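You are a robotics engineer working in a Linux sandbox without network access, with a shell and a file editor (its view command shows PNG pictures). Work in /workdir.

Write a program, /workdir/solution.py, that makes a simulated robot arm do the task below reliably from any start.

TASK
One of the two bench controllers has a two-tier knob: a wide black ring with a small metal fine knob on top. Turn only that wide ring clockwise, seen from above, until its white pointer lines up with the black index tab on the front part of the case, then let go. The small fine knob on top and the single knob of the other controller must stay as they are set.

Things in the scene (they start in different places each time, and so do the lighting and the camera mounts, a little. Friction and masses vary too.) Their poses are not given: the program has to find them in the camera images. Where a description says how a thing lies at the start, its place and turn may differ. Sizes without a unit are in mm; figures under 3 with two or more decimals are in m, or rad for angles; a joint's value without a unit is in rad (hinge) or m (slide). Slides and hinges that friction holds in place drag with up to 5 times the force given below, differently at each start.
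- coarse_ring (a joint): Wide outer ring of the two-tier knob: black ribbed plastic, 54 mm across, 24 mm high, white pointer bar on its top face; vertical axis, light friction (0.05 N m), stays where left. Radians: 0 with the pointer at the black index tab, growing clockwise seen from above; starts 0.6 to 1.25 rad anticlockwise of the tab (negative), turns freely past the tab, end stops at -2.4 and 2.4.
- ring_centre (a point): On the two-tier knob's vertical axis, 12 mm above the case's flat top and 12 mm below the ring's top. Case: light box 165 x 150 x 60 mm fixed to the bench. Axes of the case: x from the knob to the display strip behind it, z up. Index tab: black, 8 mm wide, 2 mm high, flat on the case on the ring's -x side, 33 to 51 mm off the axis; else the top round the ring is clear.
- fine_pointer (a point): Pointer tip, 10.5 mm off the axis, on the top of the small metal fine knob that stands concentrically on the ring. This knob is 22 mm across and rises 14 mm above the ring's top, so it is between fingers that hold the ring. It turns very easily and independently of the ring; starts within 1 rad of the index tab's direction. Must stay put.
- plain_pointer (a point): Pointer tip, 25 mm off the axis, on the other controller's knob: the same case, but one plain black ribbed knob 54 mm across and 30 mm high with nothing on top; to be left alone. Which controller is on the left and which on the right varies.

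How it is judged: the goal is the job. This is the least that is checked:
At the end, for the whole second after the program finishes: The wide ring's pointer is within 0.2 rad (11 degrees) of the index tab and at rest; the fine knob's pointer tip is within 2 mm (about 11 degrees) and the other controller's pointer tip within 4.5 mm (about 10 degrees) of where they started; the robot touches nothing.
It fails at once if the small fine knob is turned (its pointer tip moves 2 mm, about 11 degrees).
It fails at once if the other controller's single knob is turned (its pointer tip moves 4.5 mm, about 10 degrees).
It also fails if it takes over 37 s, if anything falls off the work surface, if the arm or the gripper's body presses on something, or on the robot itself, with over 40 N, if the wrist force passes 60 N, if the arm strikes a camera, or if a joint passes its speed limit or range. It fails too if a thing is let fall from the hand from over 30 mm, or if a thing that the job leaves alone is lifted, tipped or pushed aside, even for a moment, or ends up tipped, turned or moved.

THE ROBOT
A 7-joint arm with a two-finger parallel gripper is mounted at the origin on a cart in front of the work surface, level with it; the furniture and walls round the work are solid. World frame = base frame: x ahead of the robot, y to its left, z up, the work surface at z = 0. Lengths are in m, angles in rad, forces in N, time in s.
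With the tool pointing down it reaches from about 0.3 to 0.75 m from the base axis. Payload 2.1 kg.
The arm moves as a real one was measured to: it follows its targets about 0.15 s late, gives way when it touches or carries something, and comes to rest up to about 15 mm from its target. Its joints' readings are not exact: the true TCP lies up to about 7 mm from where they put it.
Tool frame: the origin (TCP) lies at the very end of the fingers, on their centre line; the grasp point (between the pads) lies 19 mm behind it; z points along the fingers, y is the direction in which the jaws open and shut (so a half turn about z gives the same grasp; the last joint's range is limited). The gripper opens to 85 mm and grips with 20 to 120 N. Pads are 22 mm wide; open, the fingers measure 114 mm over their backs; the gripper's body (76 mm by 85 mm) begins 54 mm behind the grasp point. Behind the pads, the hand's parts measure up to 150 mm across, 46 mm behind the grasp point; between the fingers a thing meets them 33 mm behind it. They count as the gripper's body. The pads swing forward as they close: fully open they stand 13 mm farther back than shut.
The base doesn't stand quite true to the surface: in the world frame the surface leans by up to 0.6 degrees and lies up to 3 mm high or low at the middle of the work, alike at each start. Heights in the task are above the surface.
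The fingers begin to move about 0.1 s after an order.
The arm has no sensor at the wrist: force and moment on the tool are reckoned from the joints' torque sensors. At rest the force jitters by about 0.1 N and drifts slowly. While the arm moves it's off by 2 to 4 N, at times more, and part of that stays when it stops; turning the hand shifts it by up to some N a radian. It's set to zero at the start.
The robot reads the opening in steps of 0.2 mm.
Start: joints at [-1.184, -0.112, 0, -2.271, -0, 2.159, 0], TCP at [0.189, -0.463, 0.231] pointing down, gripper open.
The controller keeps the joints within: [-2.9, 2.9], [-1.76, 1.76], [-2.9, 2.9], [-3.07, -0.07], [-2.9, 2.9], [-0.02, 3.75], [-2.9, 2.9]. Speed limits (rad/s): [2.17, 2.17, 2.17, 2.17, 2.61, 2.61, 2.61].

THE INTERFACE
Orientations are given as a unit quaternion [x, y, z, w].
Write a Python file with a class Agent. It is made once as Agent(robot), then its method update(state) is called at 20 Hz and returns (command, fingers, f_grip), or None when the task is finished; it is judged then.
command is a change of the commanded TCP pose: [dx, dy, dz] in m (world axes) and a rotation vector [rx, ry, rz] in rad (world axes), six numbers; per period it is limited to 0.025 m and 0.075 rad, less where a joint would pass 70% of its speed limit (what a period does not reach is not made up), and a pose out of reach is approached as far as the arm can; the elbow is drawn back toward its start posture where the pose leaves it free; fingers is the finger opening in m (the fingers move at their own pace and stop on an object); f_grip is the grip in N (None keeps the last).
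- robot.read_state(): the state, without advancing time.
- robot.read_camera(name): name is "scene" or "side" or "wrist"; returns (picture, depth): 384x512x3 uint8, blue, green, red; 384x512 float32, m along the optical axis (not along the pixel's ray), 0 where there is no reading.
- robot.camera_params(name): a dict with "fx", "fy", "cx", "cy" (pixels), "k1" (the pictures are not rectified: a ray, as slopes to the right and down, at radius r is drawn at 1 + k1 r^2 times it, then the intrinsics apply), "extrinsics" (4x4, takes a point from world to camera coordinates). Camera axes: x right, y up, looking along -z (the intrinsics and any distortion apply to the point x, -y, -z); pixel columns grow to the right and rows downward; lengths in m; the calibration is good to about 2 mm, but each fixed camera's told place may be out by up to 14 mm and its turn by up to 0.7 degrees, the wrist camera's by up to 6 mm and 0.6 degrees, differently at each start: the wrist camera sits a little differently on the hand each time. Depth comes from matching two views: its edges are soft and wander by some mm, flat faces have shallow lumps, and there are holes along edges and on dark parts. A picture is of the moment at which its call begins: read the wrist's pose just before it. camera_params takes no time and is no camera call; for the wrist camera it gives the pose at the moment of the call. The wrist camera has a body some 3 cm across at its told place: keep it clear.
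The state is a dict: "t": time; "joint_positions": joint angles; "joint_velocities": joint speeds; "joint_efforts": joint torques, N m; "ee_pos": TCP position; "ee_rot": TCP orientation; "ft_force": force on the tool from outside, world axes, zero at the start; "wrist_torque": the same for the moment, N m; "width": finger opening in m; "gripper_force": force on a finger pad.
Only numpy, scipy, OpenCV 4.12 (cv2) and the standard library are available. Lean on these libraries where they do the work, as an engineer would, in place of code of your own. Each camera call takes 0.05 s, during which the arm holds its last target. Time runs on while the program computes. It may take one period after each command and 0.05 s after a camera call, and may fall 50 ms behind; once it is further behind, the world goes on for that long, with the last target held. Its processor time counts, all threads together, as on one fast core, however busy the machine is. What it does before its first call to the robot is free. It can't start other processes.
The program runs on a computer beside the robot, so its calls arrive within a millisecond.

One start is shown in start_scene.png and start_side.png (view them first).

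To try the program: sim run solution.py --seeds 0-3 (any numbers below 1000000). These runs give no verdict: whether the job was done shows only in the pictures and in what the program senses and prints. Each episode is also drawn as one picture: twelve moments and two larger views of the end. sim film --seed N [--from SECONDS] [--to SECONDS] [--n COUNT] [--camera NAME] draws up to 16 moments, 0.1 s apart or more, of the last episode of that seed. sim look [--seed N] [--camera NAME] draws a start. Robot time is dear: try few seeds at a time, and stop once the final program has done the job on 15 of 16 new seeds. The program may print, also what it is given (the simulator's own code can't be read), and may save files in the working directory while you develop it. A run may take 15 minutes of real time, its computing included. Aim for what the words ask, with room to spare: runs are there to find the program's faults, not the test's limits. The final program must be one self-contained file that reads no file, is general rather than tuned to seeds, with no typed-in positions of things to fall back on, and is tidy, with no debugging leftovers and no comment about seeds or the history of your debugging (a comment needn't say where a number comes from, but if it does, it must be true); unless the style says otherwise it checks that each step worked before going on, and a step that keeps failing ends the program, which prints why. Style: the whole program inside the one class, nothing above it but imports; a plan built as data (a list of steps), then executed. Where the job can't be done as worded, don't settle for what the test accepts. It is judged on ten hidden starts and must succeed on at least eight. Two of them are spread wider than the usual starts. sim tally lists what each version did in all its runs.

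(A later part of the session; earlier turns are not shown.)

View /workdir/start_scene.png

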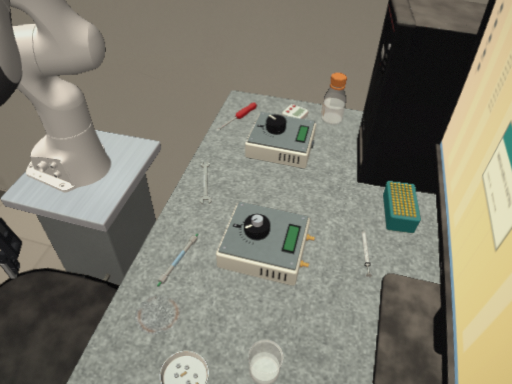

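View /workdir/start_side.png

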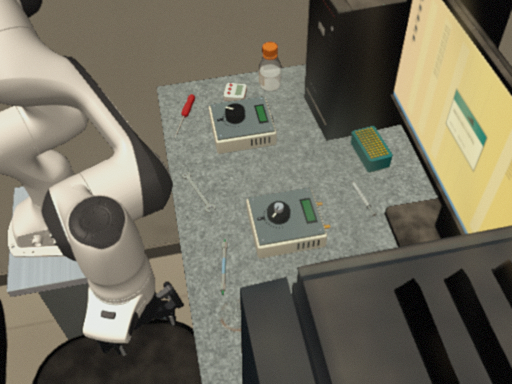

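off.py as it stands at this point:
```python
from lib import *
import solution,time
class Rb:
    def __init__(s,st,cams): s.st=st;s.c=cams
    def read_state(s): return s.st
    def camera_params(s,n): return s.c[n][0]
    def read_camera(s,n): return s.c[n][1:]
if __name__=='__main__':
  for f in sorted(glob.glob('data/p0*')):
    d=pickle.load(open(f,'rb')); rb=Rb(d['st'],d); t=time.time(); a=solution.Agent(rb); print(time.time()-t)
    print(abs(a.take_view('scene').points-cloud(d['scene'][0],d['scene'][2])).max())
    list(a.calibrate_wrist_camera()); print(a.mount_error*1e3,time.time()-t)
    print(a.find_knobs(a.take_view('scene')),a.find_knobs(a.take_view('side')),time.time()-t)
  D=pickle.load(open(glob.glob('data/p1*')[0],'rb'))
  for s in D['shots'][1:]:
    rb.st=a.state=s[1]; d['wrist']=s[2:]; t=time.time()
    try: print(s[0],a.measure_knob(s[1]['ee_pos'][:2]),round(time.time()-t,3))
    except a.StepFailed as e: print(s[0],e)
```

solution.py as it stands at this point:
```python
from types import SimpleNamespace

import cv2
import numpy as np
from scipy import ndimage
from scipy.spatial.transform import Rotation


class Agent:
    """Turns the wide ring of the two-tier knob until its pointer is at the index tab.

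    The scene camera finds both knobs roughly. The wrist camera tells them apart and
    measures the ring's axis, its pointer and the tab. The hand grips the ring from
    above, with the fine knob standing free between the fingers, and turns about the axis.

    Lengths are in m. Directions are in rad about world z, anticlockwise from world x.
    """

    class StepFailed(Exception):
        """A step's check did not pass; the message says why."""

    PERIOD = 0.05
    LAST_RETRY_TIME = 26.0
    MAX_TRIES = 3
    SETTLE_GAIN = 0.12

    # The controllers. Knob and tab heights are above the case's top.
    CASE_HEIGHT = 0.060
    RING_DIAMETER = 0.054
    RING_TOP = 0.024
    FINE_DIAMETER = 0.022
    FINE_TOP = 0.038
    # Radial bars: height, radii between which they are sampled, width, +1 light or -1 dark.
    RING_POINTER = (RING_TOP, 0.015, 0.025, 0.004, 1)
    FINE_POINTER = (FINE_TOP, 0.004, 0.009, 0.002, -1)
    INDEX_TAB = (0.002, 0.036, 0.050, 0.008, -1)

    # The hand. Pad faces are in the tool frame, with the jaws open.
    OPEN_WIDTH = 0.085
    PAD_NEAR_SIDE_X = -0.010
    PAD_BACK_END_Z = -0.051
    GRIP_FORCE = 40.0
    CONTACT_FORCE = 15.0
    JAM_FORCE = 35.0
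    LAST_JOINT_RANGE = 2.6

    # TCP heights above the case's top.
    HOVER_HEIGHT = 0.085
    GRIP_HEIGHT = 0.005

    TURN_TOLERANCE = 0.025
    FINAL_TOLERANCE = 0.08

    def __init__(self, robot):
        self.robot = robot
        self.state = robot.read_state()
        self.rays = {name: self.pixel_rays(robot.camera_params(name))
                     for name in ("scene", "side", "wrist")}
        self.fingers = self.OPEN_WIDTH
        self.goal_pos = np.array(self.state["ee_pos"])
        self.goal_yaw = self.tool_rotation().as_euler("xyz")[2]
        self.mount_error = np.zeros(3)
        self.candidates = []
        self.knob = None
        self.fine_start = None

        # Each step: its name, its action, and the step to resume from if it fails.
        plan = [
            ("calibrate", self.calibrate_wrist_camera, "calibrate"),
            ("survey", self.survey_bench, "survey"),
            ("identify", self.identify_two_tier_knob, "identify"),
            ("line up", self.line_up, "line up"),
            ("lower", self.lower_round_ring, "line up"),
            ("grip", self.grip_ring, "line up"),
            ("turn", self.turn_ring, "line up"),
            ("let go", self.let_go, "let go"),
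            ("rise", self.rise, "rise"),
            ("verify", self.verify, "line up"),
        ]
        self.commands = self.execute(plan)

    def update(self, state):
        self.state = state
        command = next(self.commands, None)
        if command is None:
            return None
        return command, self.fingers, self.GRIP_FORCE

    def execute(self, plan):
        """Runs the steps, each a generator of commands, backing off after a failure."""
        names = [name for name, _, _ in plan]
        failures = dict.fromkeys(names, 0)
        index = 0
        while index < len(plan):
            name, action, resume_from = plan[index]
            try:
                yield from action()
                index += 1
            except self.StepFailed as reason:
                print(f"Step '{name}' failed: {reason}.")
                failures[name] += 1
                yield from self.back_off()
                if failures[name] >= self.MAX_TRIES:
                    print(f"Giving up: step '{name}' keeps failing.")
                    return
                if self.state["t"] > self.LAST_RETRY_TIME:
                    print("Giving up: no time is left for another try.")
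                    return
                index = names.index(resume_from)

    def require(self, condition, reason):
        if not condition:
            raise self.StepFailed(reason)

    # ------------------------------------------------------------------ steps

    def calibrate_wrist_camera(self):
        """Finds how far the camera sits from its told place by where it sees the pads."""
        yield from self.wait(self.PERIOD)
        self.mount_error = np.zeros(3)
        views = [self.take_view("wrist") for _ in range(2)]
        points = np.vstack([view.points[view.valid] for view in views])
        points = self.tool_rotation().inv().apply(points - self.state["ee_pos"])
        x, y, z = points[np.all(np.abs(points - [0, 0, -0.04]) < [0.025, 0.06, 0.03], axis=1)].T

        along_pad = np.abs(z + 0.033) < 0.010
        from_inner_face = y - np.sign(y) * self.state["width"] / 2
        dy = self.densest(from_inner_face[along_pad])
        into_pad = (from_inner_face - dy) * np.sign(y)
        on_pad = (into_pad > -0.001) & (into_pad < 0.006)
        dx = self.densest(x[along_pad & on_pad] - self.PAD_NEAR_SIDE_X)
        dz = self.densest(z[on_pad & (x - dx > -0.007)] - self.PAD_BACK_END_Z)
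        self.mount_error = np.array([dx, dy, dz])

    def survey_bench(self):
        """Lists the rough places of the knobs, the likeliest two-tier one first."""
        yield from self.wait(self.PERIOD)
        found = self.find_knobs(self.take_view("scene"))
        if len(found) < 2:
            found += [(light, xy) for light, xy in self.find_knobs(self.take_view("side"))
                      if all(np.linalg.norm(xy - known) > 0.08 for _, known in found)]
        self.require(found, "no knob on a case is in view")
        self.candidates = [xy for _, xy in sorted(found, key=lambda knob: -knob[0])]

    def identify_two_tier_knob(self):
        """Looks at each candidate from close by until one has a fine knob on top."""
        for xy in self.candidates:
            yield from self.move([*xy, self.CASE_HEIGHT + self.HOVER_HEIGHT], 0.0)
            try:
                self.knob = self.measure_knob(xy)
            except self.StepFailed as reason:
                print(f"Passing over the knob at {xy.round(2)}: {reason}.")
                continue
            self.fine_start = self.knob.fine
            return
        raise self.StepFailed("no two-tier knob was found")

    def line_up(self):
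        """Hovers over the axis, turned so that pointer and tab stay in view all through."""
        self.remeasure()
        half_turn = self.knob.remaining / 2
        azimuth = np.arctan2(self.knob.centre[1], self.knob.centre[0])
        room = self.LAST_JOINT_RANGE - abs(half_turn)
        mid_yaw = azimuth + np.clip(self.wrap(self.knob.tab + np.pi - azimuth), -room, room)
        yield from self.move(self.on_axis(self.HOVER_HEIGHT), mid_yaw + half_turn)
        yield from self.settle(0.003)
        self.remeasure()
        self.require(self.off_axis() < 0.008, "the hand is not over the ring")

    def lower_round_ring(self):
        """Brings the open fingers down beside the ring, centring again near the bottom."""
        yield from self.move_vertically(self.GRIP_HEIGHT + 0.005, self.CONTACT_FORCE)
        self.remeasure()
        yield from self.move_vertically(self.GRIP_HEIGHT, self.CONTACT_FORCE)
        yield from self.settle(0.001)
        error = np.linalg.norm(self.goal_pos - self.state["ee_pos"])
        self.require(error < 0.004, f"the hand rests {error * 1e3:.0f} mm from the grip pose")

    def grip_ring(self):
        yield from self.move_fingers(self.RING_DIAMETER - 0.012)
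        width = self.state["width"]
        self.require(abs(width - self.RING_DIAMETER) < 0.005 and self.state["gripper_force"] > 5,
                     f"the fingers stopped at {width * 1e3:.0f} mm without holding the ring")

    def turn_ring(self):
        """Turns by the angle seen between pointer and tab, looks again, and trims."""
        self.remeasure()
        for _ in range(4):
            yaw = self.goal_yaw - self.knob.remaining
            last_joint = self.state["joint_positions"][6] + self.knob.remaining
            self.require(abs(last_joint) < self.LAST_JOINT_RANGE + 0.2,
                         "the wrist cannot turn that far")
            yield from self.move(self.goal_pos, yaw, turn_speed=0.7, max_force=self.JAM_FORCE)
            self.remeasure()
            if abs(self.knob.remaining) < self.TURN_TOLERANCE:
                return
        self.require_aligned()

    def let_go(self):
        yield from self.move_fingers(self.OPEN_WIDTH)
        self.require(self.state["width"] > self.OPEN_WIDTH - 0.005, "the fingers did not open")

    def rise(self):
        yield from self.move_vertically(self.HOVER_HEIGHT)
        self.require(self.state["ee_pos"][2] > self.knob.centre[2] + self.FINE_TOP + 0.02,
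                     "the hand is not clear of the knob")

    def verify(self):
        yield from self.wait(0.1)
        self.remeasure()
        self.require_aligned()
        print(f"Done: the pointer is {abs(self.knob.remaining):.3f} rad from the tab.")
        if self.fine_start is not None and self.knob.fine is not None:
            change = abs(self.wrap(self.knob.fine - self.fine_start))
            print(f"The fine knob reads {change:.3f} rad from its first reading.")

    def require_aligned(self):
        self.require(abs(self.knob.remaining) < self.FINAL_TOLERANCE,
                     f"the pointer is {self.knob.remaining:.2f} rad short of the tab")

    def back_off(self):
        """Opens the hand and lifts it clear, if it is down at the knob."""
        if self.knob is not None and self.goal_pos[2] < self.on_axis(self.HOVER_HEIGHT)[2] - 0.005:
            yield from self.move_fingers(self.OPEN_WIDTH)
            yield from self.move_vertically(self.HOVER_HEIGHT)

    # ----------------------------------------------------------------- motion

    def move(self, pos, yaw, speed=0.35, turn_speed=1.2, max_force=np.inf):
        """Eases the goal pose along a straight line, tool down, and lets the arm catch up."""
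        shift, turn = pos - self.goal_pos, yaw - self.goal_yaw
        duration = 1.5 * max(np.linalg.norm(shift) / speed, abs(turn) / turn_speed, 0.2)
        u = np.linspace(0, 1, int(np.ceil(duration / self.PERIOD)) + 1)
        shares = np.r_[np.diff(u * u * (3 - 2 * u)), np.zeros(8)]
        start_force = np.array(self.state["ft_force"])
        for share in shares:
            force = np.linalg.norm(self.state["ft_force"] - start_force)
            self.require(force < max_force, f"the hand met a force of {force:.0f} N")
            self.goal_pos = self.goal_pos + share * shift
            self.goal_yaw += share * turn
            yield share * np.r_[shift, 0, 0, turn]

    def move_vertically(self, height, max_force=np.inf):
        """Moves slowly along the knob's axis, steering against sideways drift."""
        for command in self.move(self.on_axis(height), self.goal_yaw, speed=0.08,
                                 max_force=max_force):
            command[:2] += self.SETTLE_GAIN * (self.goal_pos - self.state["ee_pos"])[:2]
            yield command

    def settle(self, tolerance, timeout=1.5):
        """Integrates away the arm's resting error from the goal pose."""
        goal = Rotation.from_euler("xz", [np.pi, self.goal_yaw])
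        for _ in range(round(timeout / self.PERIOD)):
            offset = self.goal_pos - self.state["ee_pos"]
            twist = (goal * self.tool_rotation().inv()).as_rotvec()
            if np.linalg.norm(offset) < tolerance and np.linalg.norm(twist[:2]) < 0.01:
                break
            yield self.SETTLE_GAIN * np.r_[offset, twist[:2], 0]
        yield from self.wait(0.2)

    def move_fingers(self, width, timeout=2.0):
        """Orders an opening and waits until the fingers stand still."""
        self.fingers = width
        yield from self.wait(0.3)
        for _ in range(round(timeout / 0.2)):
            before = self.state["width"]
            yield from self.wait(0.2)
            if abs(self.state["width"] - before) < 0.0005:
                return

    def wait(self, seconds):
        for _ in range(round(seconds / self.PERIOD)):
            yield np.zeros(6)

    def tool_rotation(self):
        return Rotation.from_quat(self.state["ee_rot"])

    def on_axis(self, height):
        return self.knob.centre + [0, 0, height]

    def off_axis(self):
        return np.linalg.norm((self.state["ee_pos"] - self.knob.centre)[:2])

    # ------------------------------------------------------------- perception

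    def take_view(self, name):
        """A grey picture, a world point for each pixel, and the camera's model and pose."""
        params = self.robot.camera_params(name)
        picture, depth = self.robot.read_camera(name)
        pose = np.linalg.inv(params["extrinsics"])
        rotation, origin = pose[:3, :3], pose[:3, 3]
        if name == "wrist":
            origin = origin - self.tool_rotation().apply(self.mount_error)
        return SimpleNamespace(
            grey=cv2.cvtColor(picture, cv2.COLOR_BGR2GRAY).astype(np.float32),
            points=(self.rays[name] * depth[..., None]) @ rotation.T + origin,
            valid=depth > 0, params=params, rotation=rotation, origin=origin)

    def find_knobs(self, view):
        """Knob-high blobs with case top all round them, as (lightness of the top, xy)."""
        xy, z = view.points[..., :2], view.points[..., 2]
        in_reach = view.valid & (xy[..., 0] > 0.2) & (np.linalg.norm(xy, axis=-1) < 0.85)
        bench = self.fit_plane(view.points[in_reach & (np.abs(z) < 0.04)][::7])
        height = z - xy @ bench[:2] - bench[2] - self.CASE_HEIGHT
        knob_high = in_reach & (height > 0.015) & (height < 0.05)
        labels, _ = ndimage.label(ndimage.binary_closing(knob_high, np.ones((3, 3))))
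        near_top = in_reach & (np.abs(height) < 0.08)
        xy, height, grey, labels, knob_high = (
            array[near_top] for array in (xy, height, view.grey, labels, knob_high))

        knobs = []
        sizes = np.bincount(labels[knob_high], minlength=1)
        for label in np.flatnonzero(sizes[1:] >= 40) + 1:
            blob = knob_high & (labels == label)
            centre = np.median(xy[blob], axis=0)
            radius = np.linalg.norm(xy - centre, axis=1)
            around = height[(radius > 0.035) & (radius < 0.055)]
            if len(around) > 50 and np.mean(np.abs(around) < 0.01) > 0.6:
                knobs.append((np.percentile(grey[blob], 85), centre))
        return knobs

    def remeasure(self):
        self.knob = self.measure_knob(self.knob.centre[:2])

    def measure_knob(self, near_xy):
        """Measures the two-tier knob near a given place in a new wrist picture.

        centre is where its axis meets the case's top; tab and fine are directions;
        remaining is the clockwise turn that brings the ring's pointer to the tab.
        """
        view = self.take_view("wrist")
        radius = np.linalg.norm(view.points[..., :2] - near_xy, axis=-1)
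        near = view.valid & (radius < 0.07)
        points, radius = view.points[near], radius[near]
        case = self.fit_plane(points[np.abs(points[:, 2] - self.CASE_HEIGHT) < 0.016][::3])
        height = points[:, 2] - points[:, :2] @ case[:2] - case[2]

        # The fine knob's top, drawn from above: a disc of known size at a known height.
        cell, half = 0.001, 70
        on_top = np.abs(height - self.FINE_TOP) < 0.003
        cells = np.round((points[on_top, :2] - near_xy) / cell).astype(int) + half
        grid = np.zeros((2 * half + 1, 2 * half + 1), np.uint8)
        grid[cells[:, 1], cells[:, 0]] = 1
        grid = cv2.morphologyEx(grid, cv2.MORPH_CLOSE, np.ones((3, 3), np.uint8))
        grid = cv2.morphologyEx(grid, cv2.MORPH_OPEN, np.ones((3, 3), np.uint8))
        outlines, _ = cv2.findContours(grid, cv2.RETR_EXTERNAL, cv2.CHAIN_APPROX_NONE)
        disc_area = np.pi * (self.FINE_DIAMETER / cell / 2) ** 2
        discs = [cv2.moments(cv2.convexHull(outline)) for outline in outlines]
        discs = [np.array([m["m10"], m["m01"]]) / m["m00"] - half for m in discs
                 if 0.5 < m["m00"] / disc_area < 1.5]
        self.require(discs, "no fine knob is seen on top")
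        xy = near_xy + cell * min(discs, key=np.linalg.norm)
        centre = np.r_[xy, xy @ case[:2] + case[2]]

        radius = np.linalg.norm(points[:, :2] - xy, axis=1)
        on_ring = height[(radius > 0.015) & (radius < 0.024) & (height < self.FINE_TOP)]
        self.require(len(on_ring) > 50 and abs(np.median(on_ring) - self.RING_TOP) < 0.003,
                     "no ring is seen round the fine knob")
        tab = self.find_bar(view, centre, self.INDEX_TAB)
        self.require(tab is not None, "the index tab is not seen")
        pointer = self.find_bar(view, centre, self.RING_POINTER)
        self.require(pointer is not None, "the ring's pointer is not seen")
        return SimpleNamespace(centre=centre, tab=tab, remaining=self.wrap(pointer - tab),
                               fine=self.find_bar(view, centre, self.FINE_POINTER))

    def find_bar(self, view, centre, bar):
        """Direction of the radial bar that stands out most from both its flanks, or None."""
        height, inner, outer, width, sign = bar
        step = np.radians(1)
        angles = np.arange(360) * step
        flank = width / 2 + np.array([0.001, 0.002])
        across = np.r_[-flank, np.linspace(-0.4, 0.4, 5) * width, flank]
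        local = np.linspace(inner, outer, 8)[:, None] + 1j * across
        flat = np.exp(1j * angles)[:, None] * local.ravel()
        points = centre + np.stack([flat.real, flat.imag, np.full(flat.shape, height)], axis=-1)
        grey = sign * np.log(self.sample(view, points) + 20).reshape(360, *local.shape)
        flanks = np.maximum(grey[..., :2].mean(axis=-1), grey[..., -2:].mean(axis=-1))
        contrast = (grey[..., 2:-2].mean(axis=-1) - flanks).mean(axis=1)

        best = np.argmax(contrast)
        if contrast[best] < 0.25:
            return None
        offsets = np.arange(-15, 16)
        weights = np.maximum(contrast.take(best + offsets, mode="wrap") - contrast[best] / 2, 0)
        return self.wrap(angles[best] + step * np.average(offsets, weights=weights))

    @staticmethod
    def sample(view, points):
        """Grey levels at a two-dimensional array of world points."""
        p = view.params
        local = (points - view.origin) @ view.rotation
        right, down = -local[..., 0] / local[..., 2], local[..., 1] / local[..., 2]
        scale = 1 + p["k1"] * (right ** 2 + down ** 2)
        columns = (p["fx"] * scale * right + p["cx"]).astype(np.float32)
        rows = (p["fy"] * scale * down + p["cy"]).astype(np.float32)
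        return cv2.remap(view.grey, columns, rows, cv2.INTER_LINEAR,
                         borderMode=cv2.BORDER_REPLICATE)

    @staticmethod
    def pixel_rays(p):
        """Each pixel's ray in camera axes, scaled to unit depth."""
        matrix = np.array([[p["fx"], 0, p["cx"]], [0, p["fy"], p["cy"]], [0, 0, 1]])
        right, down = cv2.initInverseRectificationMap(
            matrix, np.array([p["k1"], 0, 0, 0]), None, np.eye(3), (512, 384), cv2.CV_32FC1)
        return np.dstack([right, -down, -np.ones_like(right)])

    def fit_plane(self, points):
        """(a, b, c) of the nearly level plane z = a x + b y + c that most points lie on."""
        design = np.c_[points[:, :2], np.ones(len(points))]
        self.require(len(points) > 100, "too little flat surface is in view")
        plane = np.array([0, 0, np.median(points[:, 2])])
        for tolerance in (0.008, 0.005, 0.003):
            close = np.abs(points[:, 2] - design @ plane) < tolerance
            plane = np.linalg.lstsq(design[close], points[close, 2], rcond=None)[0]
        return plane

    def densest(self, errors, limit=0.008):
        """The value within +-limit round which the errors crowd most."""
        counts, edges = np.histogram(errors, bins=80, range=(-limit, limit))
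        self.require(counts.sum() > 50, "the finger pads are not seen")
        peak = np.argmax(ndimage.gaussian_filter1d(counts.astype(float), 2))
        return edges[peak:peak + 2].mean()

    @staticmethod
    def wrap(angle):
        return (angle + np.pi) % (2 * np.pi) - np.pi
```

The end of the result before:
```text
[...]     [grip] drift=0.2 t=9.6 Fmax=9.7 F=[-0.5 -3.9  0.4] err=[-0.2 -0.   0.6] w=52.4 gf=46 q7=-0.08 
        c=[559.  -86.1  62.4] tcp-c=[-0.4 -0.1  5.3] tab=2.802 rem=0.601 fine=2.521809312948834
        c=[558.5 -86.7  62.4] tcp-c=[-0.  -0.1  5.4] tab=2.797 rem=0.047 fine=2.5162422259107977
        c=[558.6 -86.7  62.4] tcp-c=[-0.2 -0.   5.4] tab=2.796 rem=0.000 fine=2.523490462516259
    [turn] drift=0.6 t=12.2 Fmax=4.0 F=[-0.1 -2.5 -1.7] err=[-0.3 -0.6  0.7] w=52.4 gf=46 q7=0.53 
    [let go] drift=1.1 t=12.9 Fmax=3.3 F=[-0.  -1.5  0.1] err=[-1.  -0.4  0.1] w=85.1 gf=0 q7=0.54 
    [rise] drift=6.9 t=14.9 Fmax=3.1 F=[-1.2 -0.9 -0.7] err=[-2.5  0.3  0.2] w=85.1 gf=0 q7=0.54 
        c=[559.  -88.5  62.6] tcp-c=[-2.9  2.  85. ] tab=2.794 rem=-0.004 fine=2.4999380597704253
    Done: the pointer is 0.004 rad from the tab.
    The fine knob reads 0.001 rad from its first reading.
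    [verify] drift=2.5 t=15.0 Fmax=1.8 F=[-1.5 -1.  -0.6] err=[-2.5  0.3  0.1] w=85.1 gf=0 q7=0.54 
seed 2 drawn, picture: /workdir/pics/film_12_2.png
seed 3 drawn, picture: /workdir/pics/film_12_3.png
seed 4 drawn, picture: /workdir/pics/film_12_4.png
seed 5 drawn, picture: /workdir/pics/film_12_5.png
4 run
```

```bash
cd /workdir; cat > a2.py <<'E'
from off import *
import sys
from scipy import ndimage
rows=[];H=[]
for f in sys.argv[1:]:
    d=pickle.load(open(f,'rb')); S=d['shots']
    cams={'scene':S[2][2:],'side':S[2][2:],'wrist':S[0][2:]}
    rb=Rb(S[0][1],cams); a=solution.Agent(rb)
    hs=[]; od=a.densest
    def dn(e,limit=.008):
        hs.append(ndimage.gaussian_filter1d(np.histogram(e,bins=150,range=(-.015,.015))[0].astype(float),2)); return od(e)
    a.densest=dn; list(a.calibrate_wrist_camera()); a.mount_error=d['mount']
    im=np.full((110,1400,3),255,np.uint8)
    for k,h in enumerate(hs):
        cv2.polylines(im,[np.c_[k*465+np.arange(150)*3,105-h/h.max()*100].astype(np.int32)],False,(0,0,0))
        for x in(-8,0,8): cv2.line(im,(k*465+225+x*15,0),(k*465+225+x*15,110),(0,0,255))
    H.append(im)
    out=[];ims=[]
    for s in S[3:]:
        rb.st=a.state=s[1]; cams['wrist']=s[2:]
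        try: k=a.measure_knob(s[1]['ee_pos'][:2])
        except a.StepFailed: continue
        v=a.take_view('wrist')
        def axis(h,ang,r0,r1,w,sg):
            u,t=np.meshgrid(np.arange(r0,r1,.0002),np.arange(-w,w,.0002)); z=(u+1j*t)*np.exp(1j*ang)
            g=sg*a.sample(v,k.centre+np.dstack([z.real,z.imag,np.full(z.shape,h)]))
            W=np.maximum(g-(g.max(0)+g.min(0))/2,0); c=(W*t).sum(0)/W.sum(0)
            return ang+np.polyfit(u[0],c,1)[0], abs(np.log((abs(g).max(0)+20)/(abs(g).min(0)+20))).mean()
        fa,fc=axis(.038,k.fine,.0035,.0085,.003,-1); pa,pc=axis(.024,k.tab+k.remaining,.016,.025,.005,1)
        out.append((a.wrap(fa),a.wrap(pa-k.tab),pc,axis(.002,k.tab,.036,.041,.007,-1)[1]))
    o=np.array(out); print(f,'fine',o[:,0].round(2),'ptr',o[:,1].round(2),'contrast',o[:,2:].min(0).round(2))
cv2.imwrite('m.png',np.vstack(H))
E
python3 a2.py data/r_*.pkl
```

View /workdir/m.png

```text
data/r_40477e.pkl fine [-2.99 -2.98 -2.97 -2.97 -2.97 -2.97 -2.98 -2.98] ptr [ 1.17  1.18  1.18  1.16  1.15  0.03 -0.01 -0.03] contrast [1.35 0.73]
data/r_5a08e6.pkl fine [2.18 2.2  2.19 2.21 2.19 2.19 2.2  2.17] ptr [ 0.63  0.63  0.64  0.63  0.63  0.01 -0.01 -0.  ] contrast [1.58 1.08]
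data/r_9881e8.pkl fine [-3.14  3.13  3.13  3.14  3.14  3.14  3.13  3.13] ptr [ 1.25  1.24  1.22  1.22  1.22  0.02 -0.02 -0.03] contrast [1.39 0.76]
data/r_a4576a.pkl fine [2.21 2.2  2.22 2.21 2.22 2.21 2.21] ptr [0.83 0.82 0.84 0.82 0.81 0.03 0.02] contrast [1.67 1.11]
data/r_d02e23.pkl fine [1.95 1.96 1.95 1.96 1.96 1.96 1.97] ptr [0.89 0.89 0.88 0.89 0.88 0.01 0.02] contrast [1.28 0.77]
data/r_d37c1d.pkl fine [2.5  2.49 2.47 2.49 2.49 2.49 2.49 2.5 ] ptr [ 0.59  0.6   0.59  0.59  0.59  0.02 -0.02 -0.02] contrast [1.15 0.56]
```

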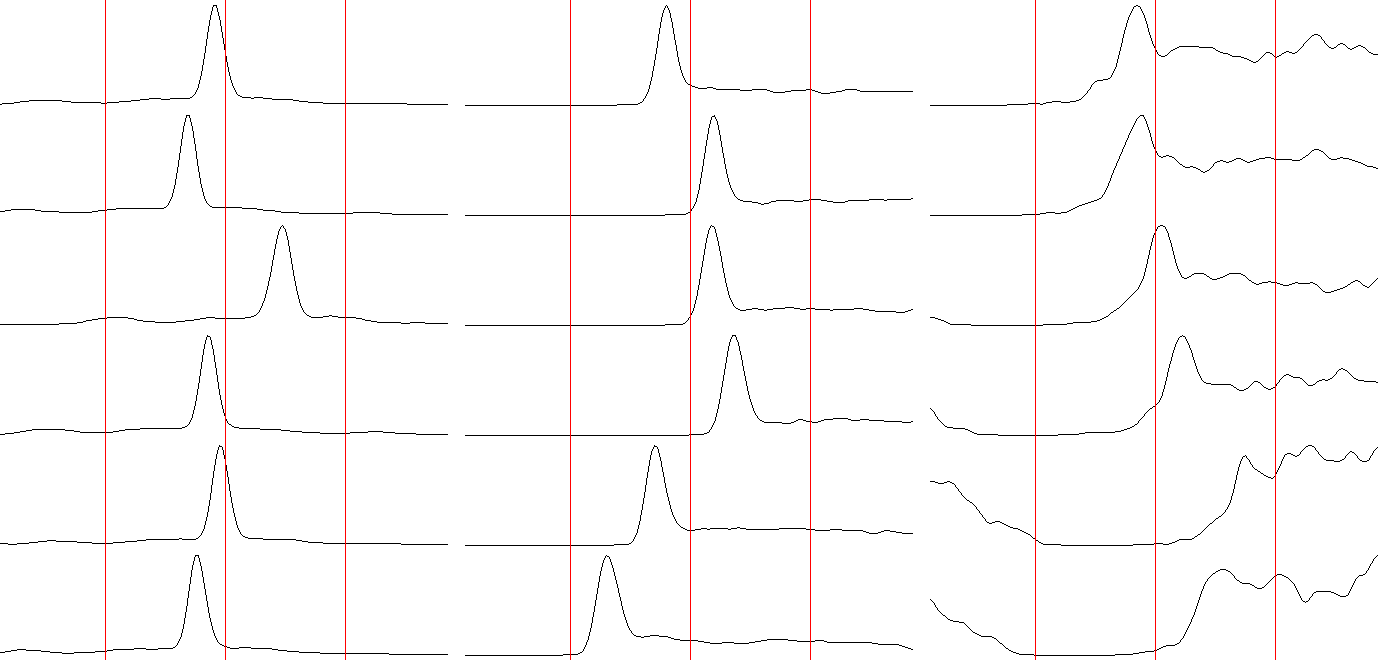

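```bash
cd /workdir; python3 - <<'E'
s=open('solution.py').read()
def rep(a,b):
    global s
    assert s.count(a)==1,a
    s=s.replace(a,b)
rep("PAD_BACK_END_Z = -0.051","PAD_BACK_END_Z = -0.052")
rep("dy = self.densest(from_inner_face[along_pad])","dy = self.locate_face(from_inner_face[along_pad])")
rep("dx = self.densest(","dx = self.locate_face(")
rep("dz = self.densest(z[on_pad & (x - dx > -0.007)] - self.PAD_BACK_END_Z)","dz = self.locate_face(z[on_pad & (x - dx > -0.007)] - self.PAD_BACK_END_Z, onset=True)")
rep('''    def densest(self, errors, limit=0.008):
        """The value within +-limit round which the errors crowd most."""
        counts, edges = np.histogram(errors, bins=80, range=(-limit, limit))
        self.require(counts.sum() > 50, "the finger pads are not seen")
        peak = np.argmax(ndimage.gaussian_filter1d(counts.astype(float), 2))
''','''    def locate_face(self, offsets, onset=False):
        """Where the offsets of a pad's points crowd most or, with onset, where they begin."""
        counts, edges = np.histogram(offsets, bins=100, range=(-0.01, 0.01))
        self.require(counts.sum() > 50, "the finger pads are not seen")
        peak = np.argmax(ndimage.gaussian_filter1d(counts.astype(float), 4, order=int(onset)))
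''')
rep("self.measure_knob(self.knob.centre[:2])","self.measure_knob(self.knob.centre[:2], self.knob.tab)")
rep("def measure_knob(self, near_xy):","def measure_knob(self, near_xy, known_tab=None):")
rep("tab = self.find_bar(view, centre, self.INDEX_TAB)","tab = self.find_bar(view, centre, self.INDEX_TAB, known_tab)")
rep("fine=self.find_bar(view, centre, self.FINE_POINTER))","fine=self.find_fine_pointer(view, centre))")
rep("def find_bar(self, view, centre, bar):","def find_bar(self, view, centre, bar, expected=None):")
rep('''
        best = np.argmax(contrast)
        if contrast[best] < 0.25:
''','''        if expected is not None:
            contrast[np.abs(self.wrap(angles - expected)) > 0.3] = 0

        best = np.argmax(contrast)
        if contrast[best] < self.MIN_CONTRAST:
''')
rep("    INDEX_TAB = (0.002, 0.036, 0.050, 0.008, -1)\n","    INDEX_TAB = (0.002, 0.036, 0.050, 0.008, -1)\n    MIN_CONTRAST = 0.15\n")
rep('''    @staticmethod
    def sample(''','''    def find_fine_pointer(self, view, centre):
        """Direction of the fine knob's line, fitted along it as it is so near the axis."""
        rough = self.find_bar(view, centre, self.FINE_POINTER)
        if rough is None:
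            return None
        along, across = np.linspace(0.0035, 0.0085, 25), np.linspace(-0.003, 0.003, 31)
        flat = (along[:, None] + 1j * across) * np.exp(1j * rough)
        grey = self.sample(view, centre, flat, self.FINE_TOP)
        darkness = np.maximum((grey.max(axis=1) + grey.min(axis=1))[:, None] / 2 - grey, 1e-6)
        middles = darkness @ across / darkness.sum(axis=1)
        return rough + np.arctan(np.polyfit(along, middles, 1)[0])

    @staticmethod
    def sample(''')
rep('''        points = centre + np.stack([flat.real, flat.imag, np.full(flat.shape, height)], axis=-1)
        grey = sign * np.log(self.sample(view, points) + 20).reshape(360, *local.shape)
''','''        grey = sign * np.log(self.sample(view, centre, flat, height) + 20)
        grey = grey.reshape(len(angles), *local.shape)
''')
rep('''    def sample(view, points):
        """Grey levels at a two-dimensional array of world points."""
        p = view.params
''','''    def sample(view, centre, flat, height):
        """Grey levels at a table of offsets x + iy on the level plane height above centre."""
        p = view.params
        points = centre + np.dstack([flat.real, flat.imag, np.full(flat.shape, height)])
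''')
rep('''        if self.fine_start is not None and self.knob.fine is not None:
''','''        if self.fine_start is None or self.knob.fine is None:
            print("The fine knob's line could not be read.")
        else:
''')
open('solution.py','w').write(s)
E
cat > a3.py <<'E'
from off import *
import sys
for f in sys.argv[1:]:
    d=pickle.load(open(f,'rb')); S=d['shots']
    cams={'scene':S[2][2:],'side':S[2][2:],'wrist':S[0][2:]}
    rb=Rb(S[0][1],cams); a=solution.Agent(rb); list(a.calibrate_wrist_camera())
    print(f,a.mount_error*1e3,d['mount']*1e3,[int(l) for l,_ in a.find_knobs(a.take_view('scene'))]); tab=None;o=[]
    for s in S[3:]:
        rb.st=a.state=s[1]; cams['wrist']=s[2:]
        k=a.measure_knob(s[1]['ee_pos'][:2],tab); tab=k.tab; o.append((k.fine,k.remaining))
    print(np.array(o).T.round(2))
E
python3 a3.py data/r_*.pkl; awk 'length>100' solution.py
```

```text
data/r_40477e.pkl [-1.5 -0.5 -1.3] [-1.5 -0.5 -1.3] [59, 157]
[[-2.99 -2.98 -2.97 -2.97 -2.97 -2.97 -2.98 -2.98]
 [ 1.2   1.21  1.2   1.19  1.18  0.05  0.    0.  ]]
data/r_5a08e6.pkl [ 1.7 -2.3 -1.3] [ 1.7 -2.3 -0.9] [151, 56]
[[ 2.18  2.2   2.19  2.21  2.19  2.19  2.2   2.17]
 [ 0.64  0.65  0.64  0.65  0.64  0.04  0.01 -0.02]]
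data/r_9881e8.pkl [1.5 3.9 0.5] [1.5 3.9 0.5] [76, 175]
[[ 3.14  3.13  3.13  3.14  3.14  3.14 -3.15  3.13]
 [ 1.27  1.26  1.22  1.25  1.24  0.05  0.01 -0.01]]
data/r_a4576a.pkl [ 3.1 -1.1  1.9] [ 2.9 -1.1  2.1] [160, 88]
[[2.21 2.2  2.22 2.21 2.22 2.21 2.21]
 [0.81 0.8  0.81 0.82 0.83 0.02 0.01]]
data/r_d02e23.pkl [-2.1 -0.3  6.3] [-2.3 -0.3  6.3] [165, 57]
[[1.95 1.96 1.95 1.96 1.96 1.96 1.96]
 [0.91 0.9  0.9  0.89 0.9  0.02 0.01]]
data/r_d37c1d.pkl [-5.3 -1.7  3.9] [-5.5 -1.7  4.1] [54, 152]
[[ 2.5   2.48  2.47  2.5   2.49  2.49  2.49  2.5 ]
 [ 0.61  0.6   0.61  0.61  0.6   0.05  0.   -0.  ]]
```

```bash
cd /workdir; cat solution.py - > fault.py <<'E'

Base=Agent
class Agent(Base):
    n=0
    def survey_bench(s):
        yield from super().survey_bench(); s.candidates.reverse()
    def turn_ring(s):
        s.n+=1
        for i,c in enumerate(super().turn_ring()):
            yield c
            s.require(s.n>1 or i<18,"injected fault")
E
sim run fault.py --seeds 6
```

```text
seed 6: ran (28.5 s, 0.05 s of it while the program computed)
  peaks (forces smoothed over 0.04 s; joint_speed as a share of its limit): {'wrist_N': 9.23, 'joint_speed': 0.35}
  printed:
    Passing over the knob at [ 0.56 -0.16]: no fine knob is seen on top.
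    Step 'turn' failed: injected fault.
    Done: the pointer is 0.004 rad from the tab.
    The fine knob reads 0.017 rad from its first reading.
seed 6 drawn, picture: /workdir/pics/film_13_6.png
1 run
```

```bash
cd /workdir; sim run solution.py --seeds 100-107
```

```text
seed 100: ran (17.21 s, 0.31 s of it while the program computed)
  peaks (forces smoothed over 0.04 s; joint_speed as a share of its limit): {'wrist_N': 13.22, 'joint_speed': 0.26}
  printed:
    Done: the pointer is 0.014 rad from the tab.
    The fine knob reads 0.014 rad from its first reading.
seed 101: ran (17.41 s, 0.11 s of it while the program computed)
  peaks (forces smoothed over 0.04 s; joint_speed as a share of its limit): {'wrist_N': 12.25, 'joint_speed': 0.44}
  printed:
    Done: the pointer is 0.012 rad from the tab.
    The fine knob reads 0.027 rad from its first reading.
seed 102: ran (18.27 s, 0.42 s of it while the program computed)
  peaks (forces smoothed over 0.04 s; joint_speed as a share of its limit): {'wrist_N': 7.89, 'joint_speed': 0.29}
  printed:
    Done: the pointer is 0.008 rad from the tab.
    The fine knob reads 0.025 rad from its first reading.
seed 103: ran (15.55 s, 0.25 s of it while the program computed)
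  peaks (forces smoothed over 0.04 s; joint_speed as a share of its limit): {'wrist_N': 11.73, 'joint_speed': 0.26}
  printed:
    Done: the pointer is 0.010 rad from the tab.
    The fine knob reads 0.007 rad from its first reading.
seed 104: ran (17.7 s, 0.05 s of it while the program computed)
  peaks (forces smoothed over 0.04 s; joint_speed as a share of its limit): {'wrist_N': 8.52, 'joint_speed': 0.39}
  printed:
    Done: the pointer is 0.019 rad from the tab.
    The fine knob reads 0.001 rad from its first reading.
seed 105: ran (18.45 s, 0.05 s of it while the program computed)
  peaks (forces smoothed over 0.04 s; joint_speed as a share of its limit): {'wrist_N': 8.92, 'joint_speed': 0.42}
  printed:
    Done: the pointer is 0.026 rad from the tab.
    The fine knob reads 0.002 rad from its first reading.
seed 106: ran (16.56 s, 0.16 s of it while the program computed)
  peaks (forces smoothed over 0.04 s; joint_speed as a share of its limit): {'wrist_N': 12.07, 'joint_speed': 0.36}
  printed:
    Done: the pointer is 0.020 rad from the tab.
    The fine knob reads 0.013 rad from its first reading.
seed 107: ran (15.3 s, 0.2 s of it while the program computed)
  peaks (forces smoothed over 0.04 s; joint_speed as a share of its limit): {'wrist_N': 14.21, 'joint_speed': 0.32}
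  printed:
    Done: the pointer is 0.020 rad from the tab.
    The fine knob reads 0.007 rad from its first reading.
seed 100 drawn, picture: /workdir/pics/film_21_100.png
seed 101 drawn, picture: /workdir/pics/film_21_101.png
seed 102 drawn, picture: /workdir/pics/film_21_102.png
seed 103 drawn, picture: /workdir/pics/film_21_103.png
seed 104 drawn, picture: /workdir/pics/film_21_104.png
seed 105 drawn, picture: /workdir/pics/film_21_105.png
seed 106 drawn, picture: /workdir/pics/film_21_106.png
seed 107 drawn, picture: /workdir/pics/film_21_107.png
8 run
```

```bash
cd /workdir; sim run solution.py --seeds 108-115; python3 -c "
import cv2,glob,numpy as np
I=[cv2.imread(glob.glob(f'pics/film_*_{s}.png')[0]) for s in range(100,116)]
W=[i[735:1035,130:430] for i in I]; S=[cv2.resize(i[675:,600:],(400,300)) for i in I]
cv2.imwrite('m.png',np.vstack([np.hstack(W[4*r:4*r+4]) for r in range(4)]))
cv2.imwrite('t.png',np.vstack([np.hstack(S[4*r:4*r+4]) for r in range(4)]))"; sim tally
```

View /workdir/m.png

View /workdir/t.png

```text
seed 108: ran (15.25 s, 0.05 s of it while the program computed)
  peaks (forces smoothed over 0.04 s; joint_speed as a share of its limit): {'wrist_N': 14.3, 'joint_speed': 0.3}
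  printed:
    Done: the pointer is 0.001 rad from the tab.
    The fine knob reads 0.013 rad from its first reading.
seed 109: ran (14.7 s, 0.05 s of it while the program computed)
  peaks (forces smoothed over 0.04 s; joint_speed as a share of its limit): {'wrist_N': 8.54, 'joint_speed': 0.25}
  printed:
    Done: the pointer is 0.012 rad from the tab.
    The fine knob reads 0.004 rad from its first reading.
seed 110: ran (16.06 s, 0.06 s of it while the program computed)
  peaks (forces smoothed over 0.04 s; joint_speed as a share of its limit): {'wrist_N': 14.4, 'joint_speed': 0.41}
  printed:
    Done: the pointer is 0.016 rad from the tab.
    The fine knob reads 0.004 rad from its first reading.
seed 111: ran (18.16 s, 0.06 s of it while the program computed)
  peaks (forces smoothed over 0.04 s; joint_speed as a share of its limit): {'wrist_N': 13.19, 'joint_speed': 0.43}
  printed:
    Done: the pointer is 0.016 rad from the tab.
    The fine knob reads 0.011 rad from its first reading.
seed 112: ran (16.5 s, 0.05 s of it while the program computed)
  peaks (forces smoothed over 0.04 s; joint_speed as a share of its limit): {'wrist_N': 13.44, 'joint_speed': 0.29}
  printed:
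    Done: the pointer is 0.007 rad from the tab.
    The fine knob reads 0.009 rad from its first reading.
seed 113: ran (17.3 s, 0.05 s of it while the program computed)
  peaks (forces smoothed over 0.04 s; joint_speed as a share of its limit): {'wrist_N': 7.51, 'joint_speed': 0.35}
  printed:
    Done: the pointer is 0.033 rad from the tab.
    The fine knob reads 0.001 rad from its first reading.
seed 114: ran (16.3 s, 0.05 s of it while the program computed)
  peaks (forces smoothed over 0.04 s; joint_speed as a share of its limit): {'wrist_N': 12.39, 'joint_speed': 0.41}
  printed:
    Done: the pointer is 0.014 rad from the tab.
    The fine knob reads 0.004 rad from its first reading.
seed 115: ran (17.3 s, 0.05 s of it while the program computed)
  peaks (forces smoothed over 0.04 s; joint_speed as a share of its limit): {'wrist_N': 11.57, 'joint_speed': 0.4}
  printed:
    Done: the pointer is 0.016 rad from the tab.
    The fine knob reads 0.023 rad from its first reading.
seed 108 drawn, picture: /workdir/pics/film_29_108.png
seed 109 drawn, picture: /workdir/pics/film_29_109.png
seed 110 drawn, picture: /workdir/pics/film_29_110.png
seed 111 drawn, picture: /workdir/pics/film_29_111.png
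seed 112 drawn, picture: /workdir/pics/film_29_112.png
seed 113 drawn, picture: /workdir/pics/film_29_113.png
seed 114 drawn, picture: /workdir/pics/film_29_114.png
seed 115 drawn, picture: /workdir/pics/film_29_115.png
8 run
version 1, probe0.py: 2 runs, on seeds 0-1; peak wrist force 0 N, highest fall 0 mm, largest shift of a thing to be left alone 0 mm
version 2, probe1.py: 2 runs, on seeds 0-1; peak wrist force 2 N, highest fall 0 mm, largest shift of a thing to be left alone 0 mm
version 3, dev.py: 2 runs, on seeds 0-1; peak wrist force 0 N, highest fall 0 mm, largest shift of a thing to be left alone 0 mm
version 4, dev.py: 2 runs, on seeds 0-1; peak wrist force 12 N, highest fall 0 mm, largest shift of a thing to be left alone 0 mm
version 5, dev.py: 4 runs, on seeds 2-5; peak wrist force 13 N, highest fall 0 mm, largest shift of a thing to be left alone 0 mm
version 6, fault.py: 1 runs, on seeds 6; peak wrist force 9 N, highest fall 0 mm, largest shift of a thing to be left alone 0 mm
version 7, solution.py as it stands: 16 runs, on seeds 100-115; peak wrist force 14 N, highest fall 0 mm, largest shift of a thing to be left alone 0 mm
```

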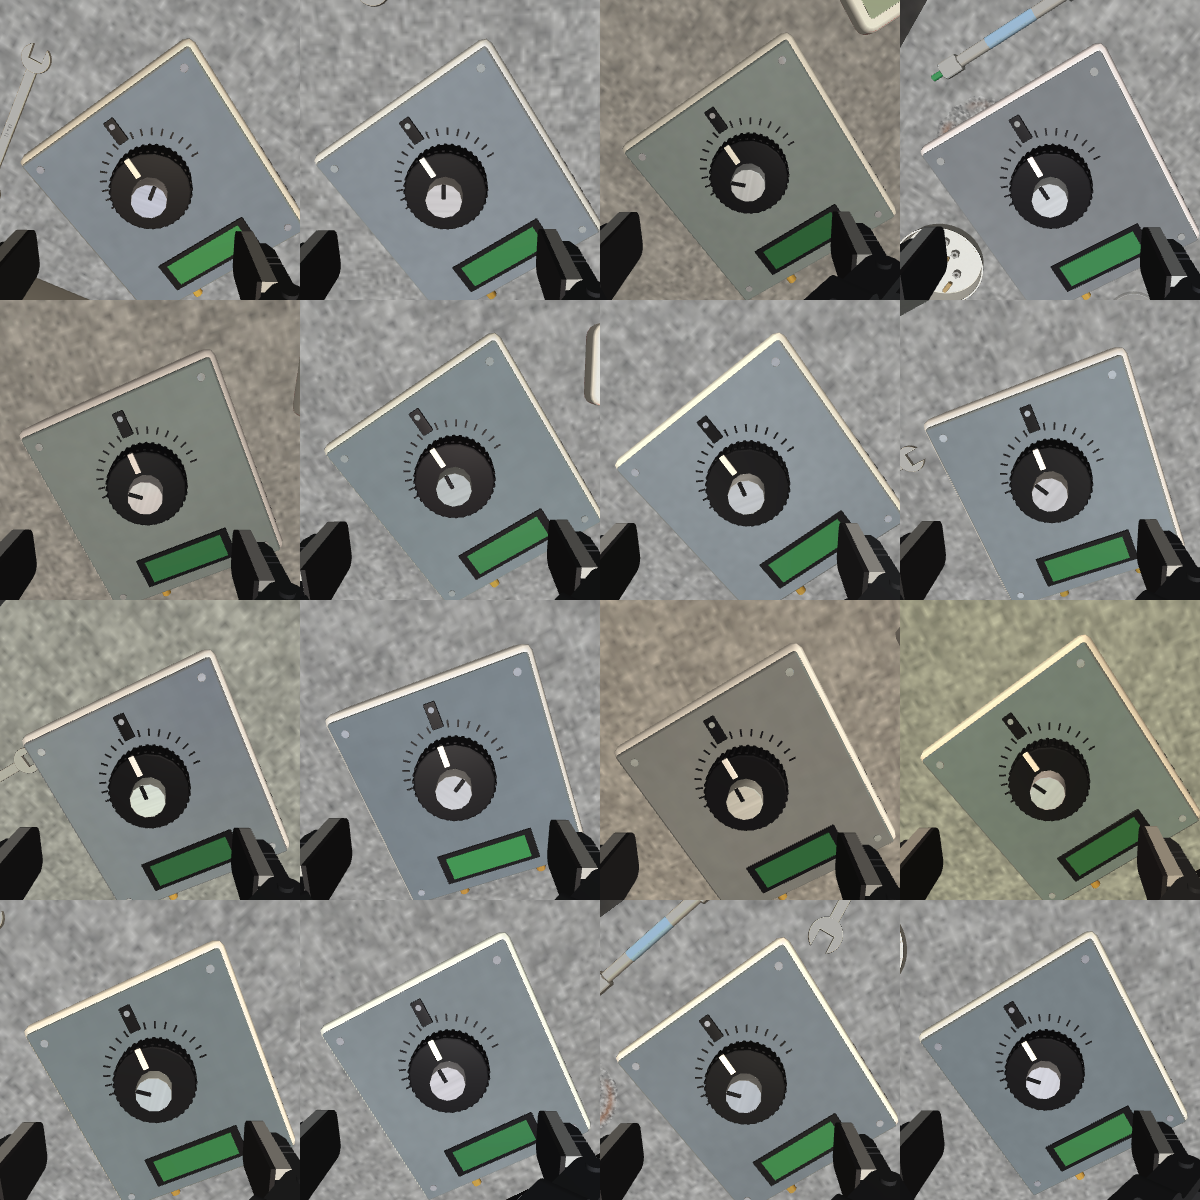

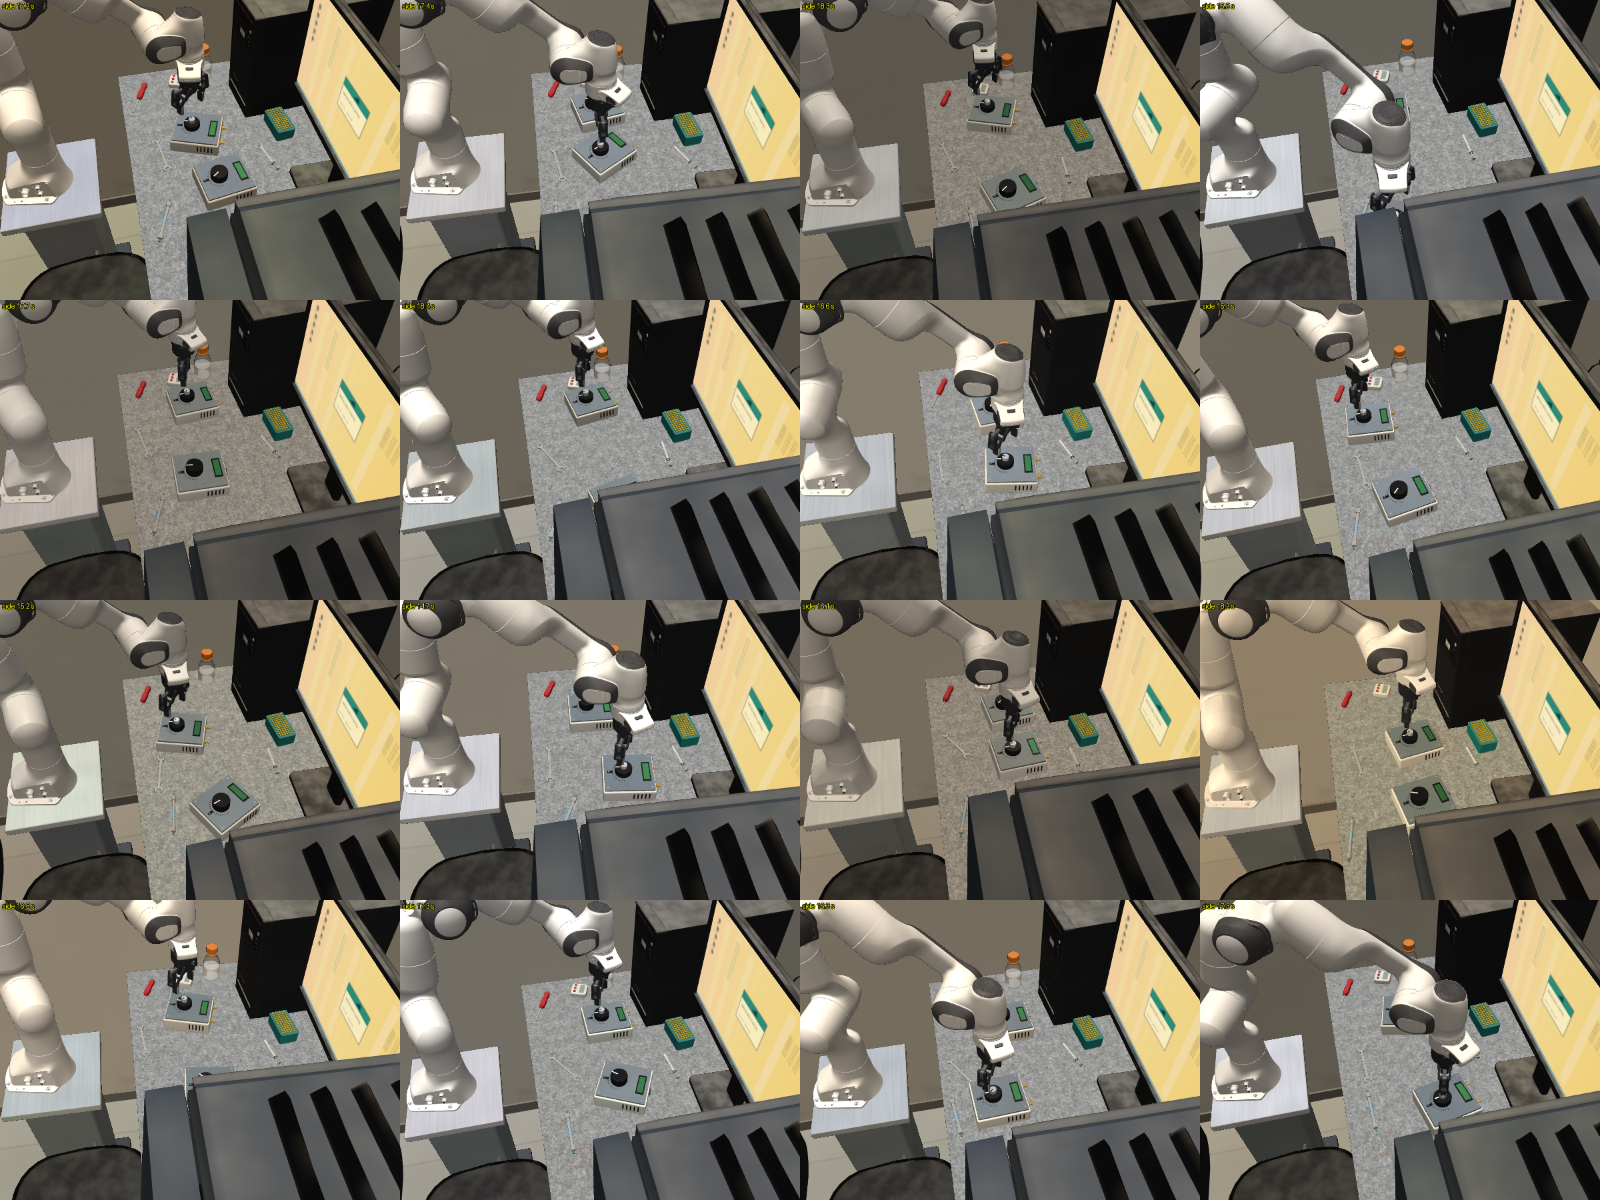

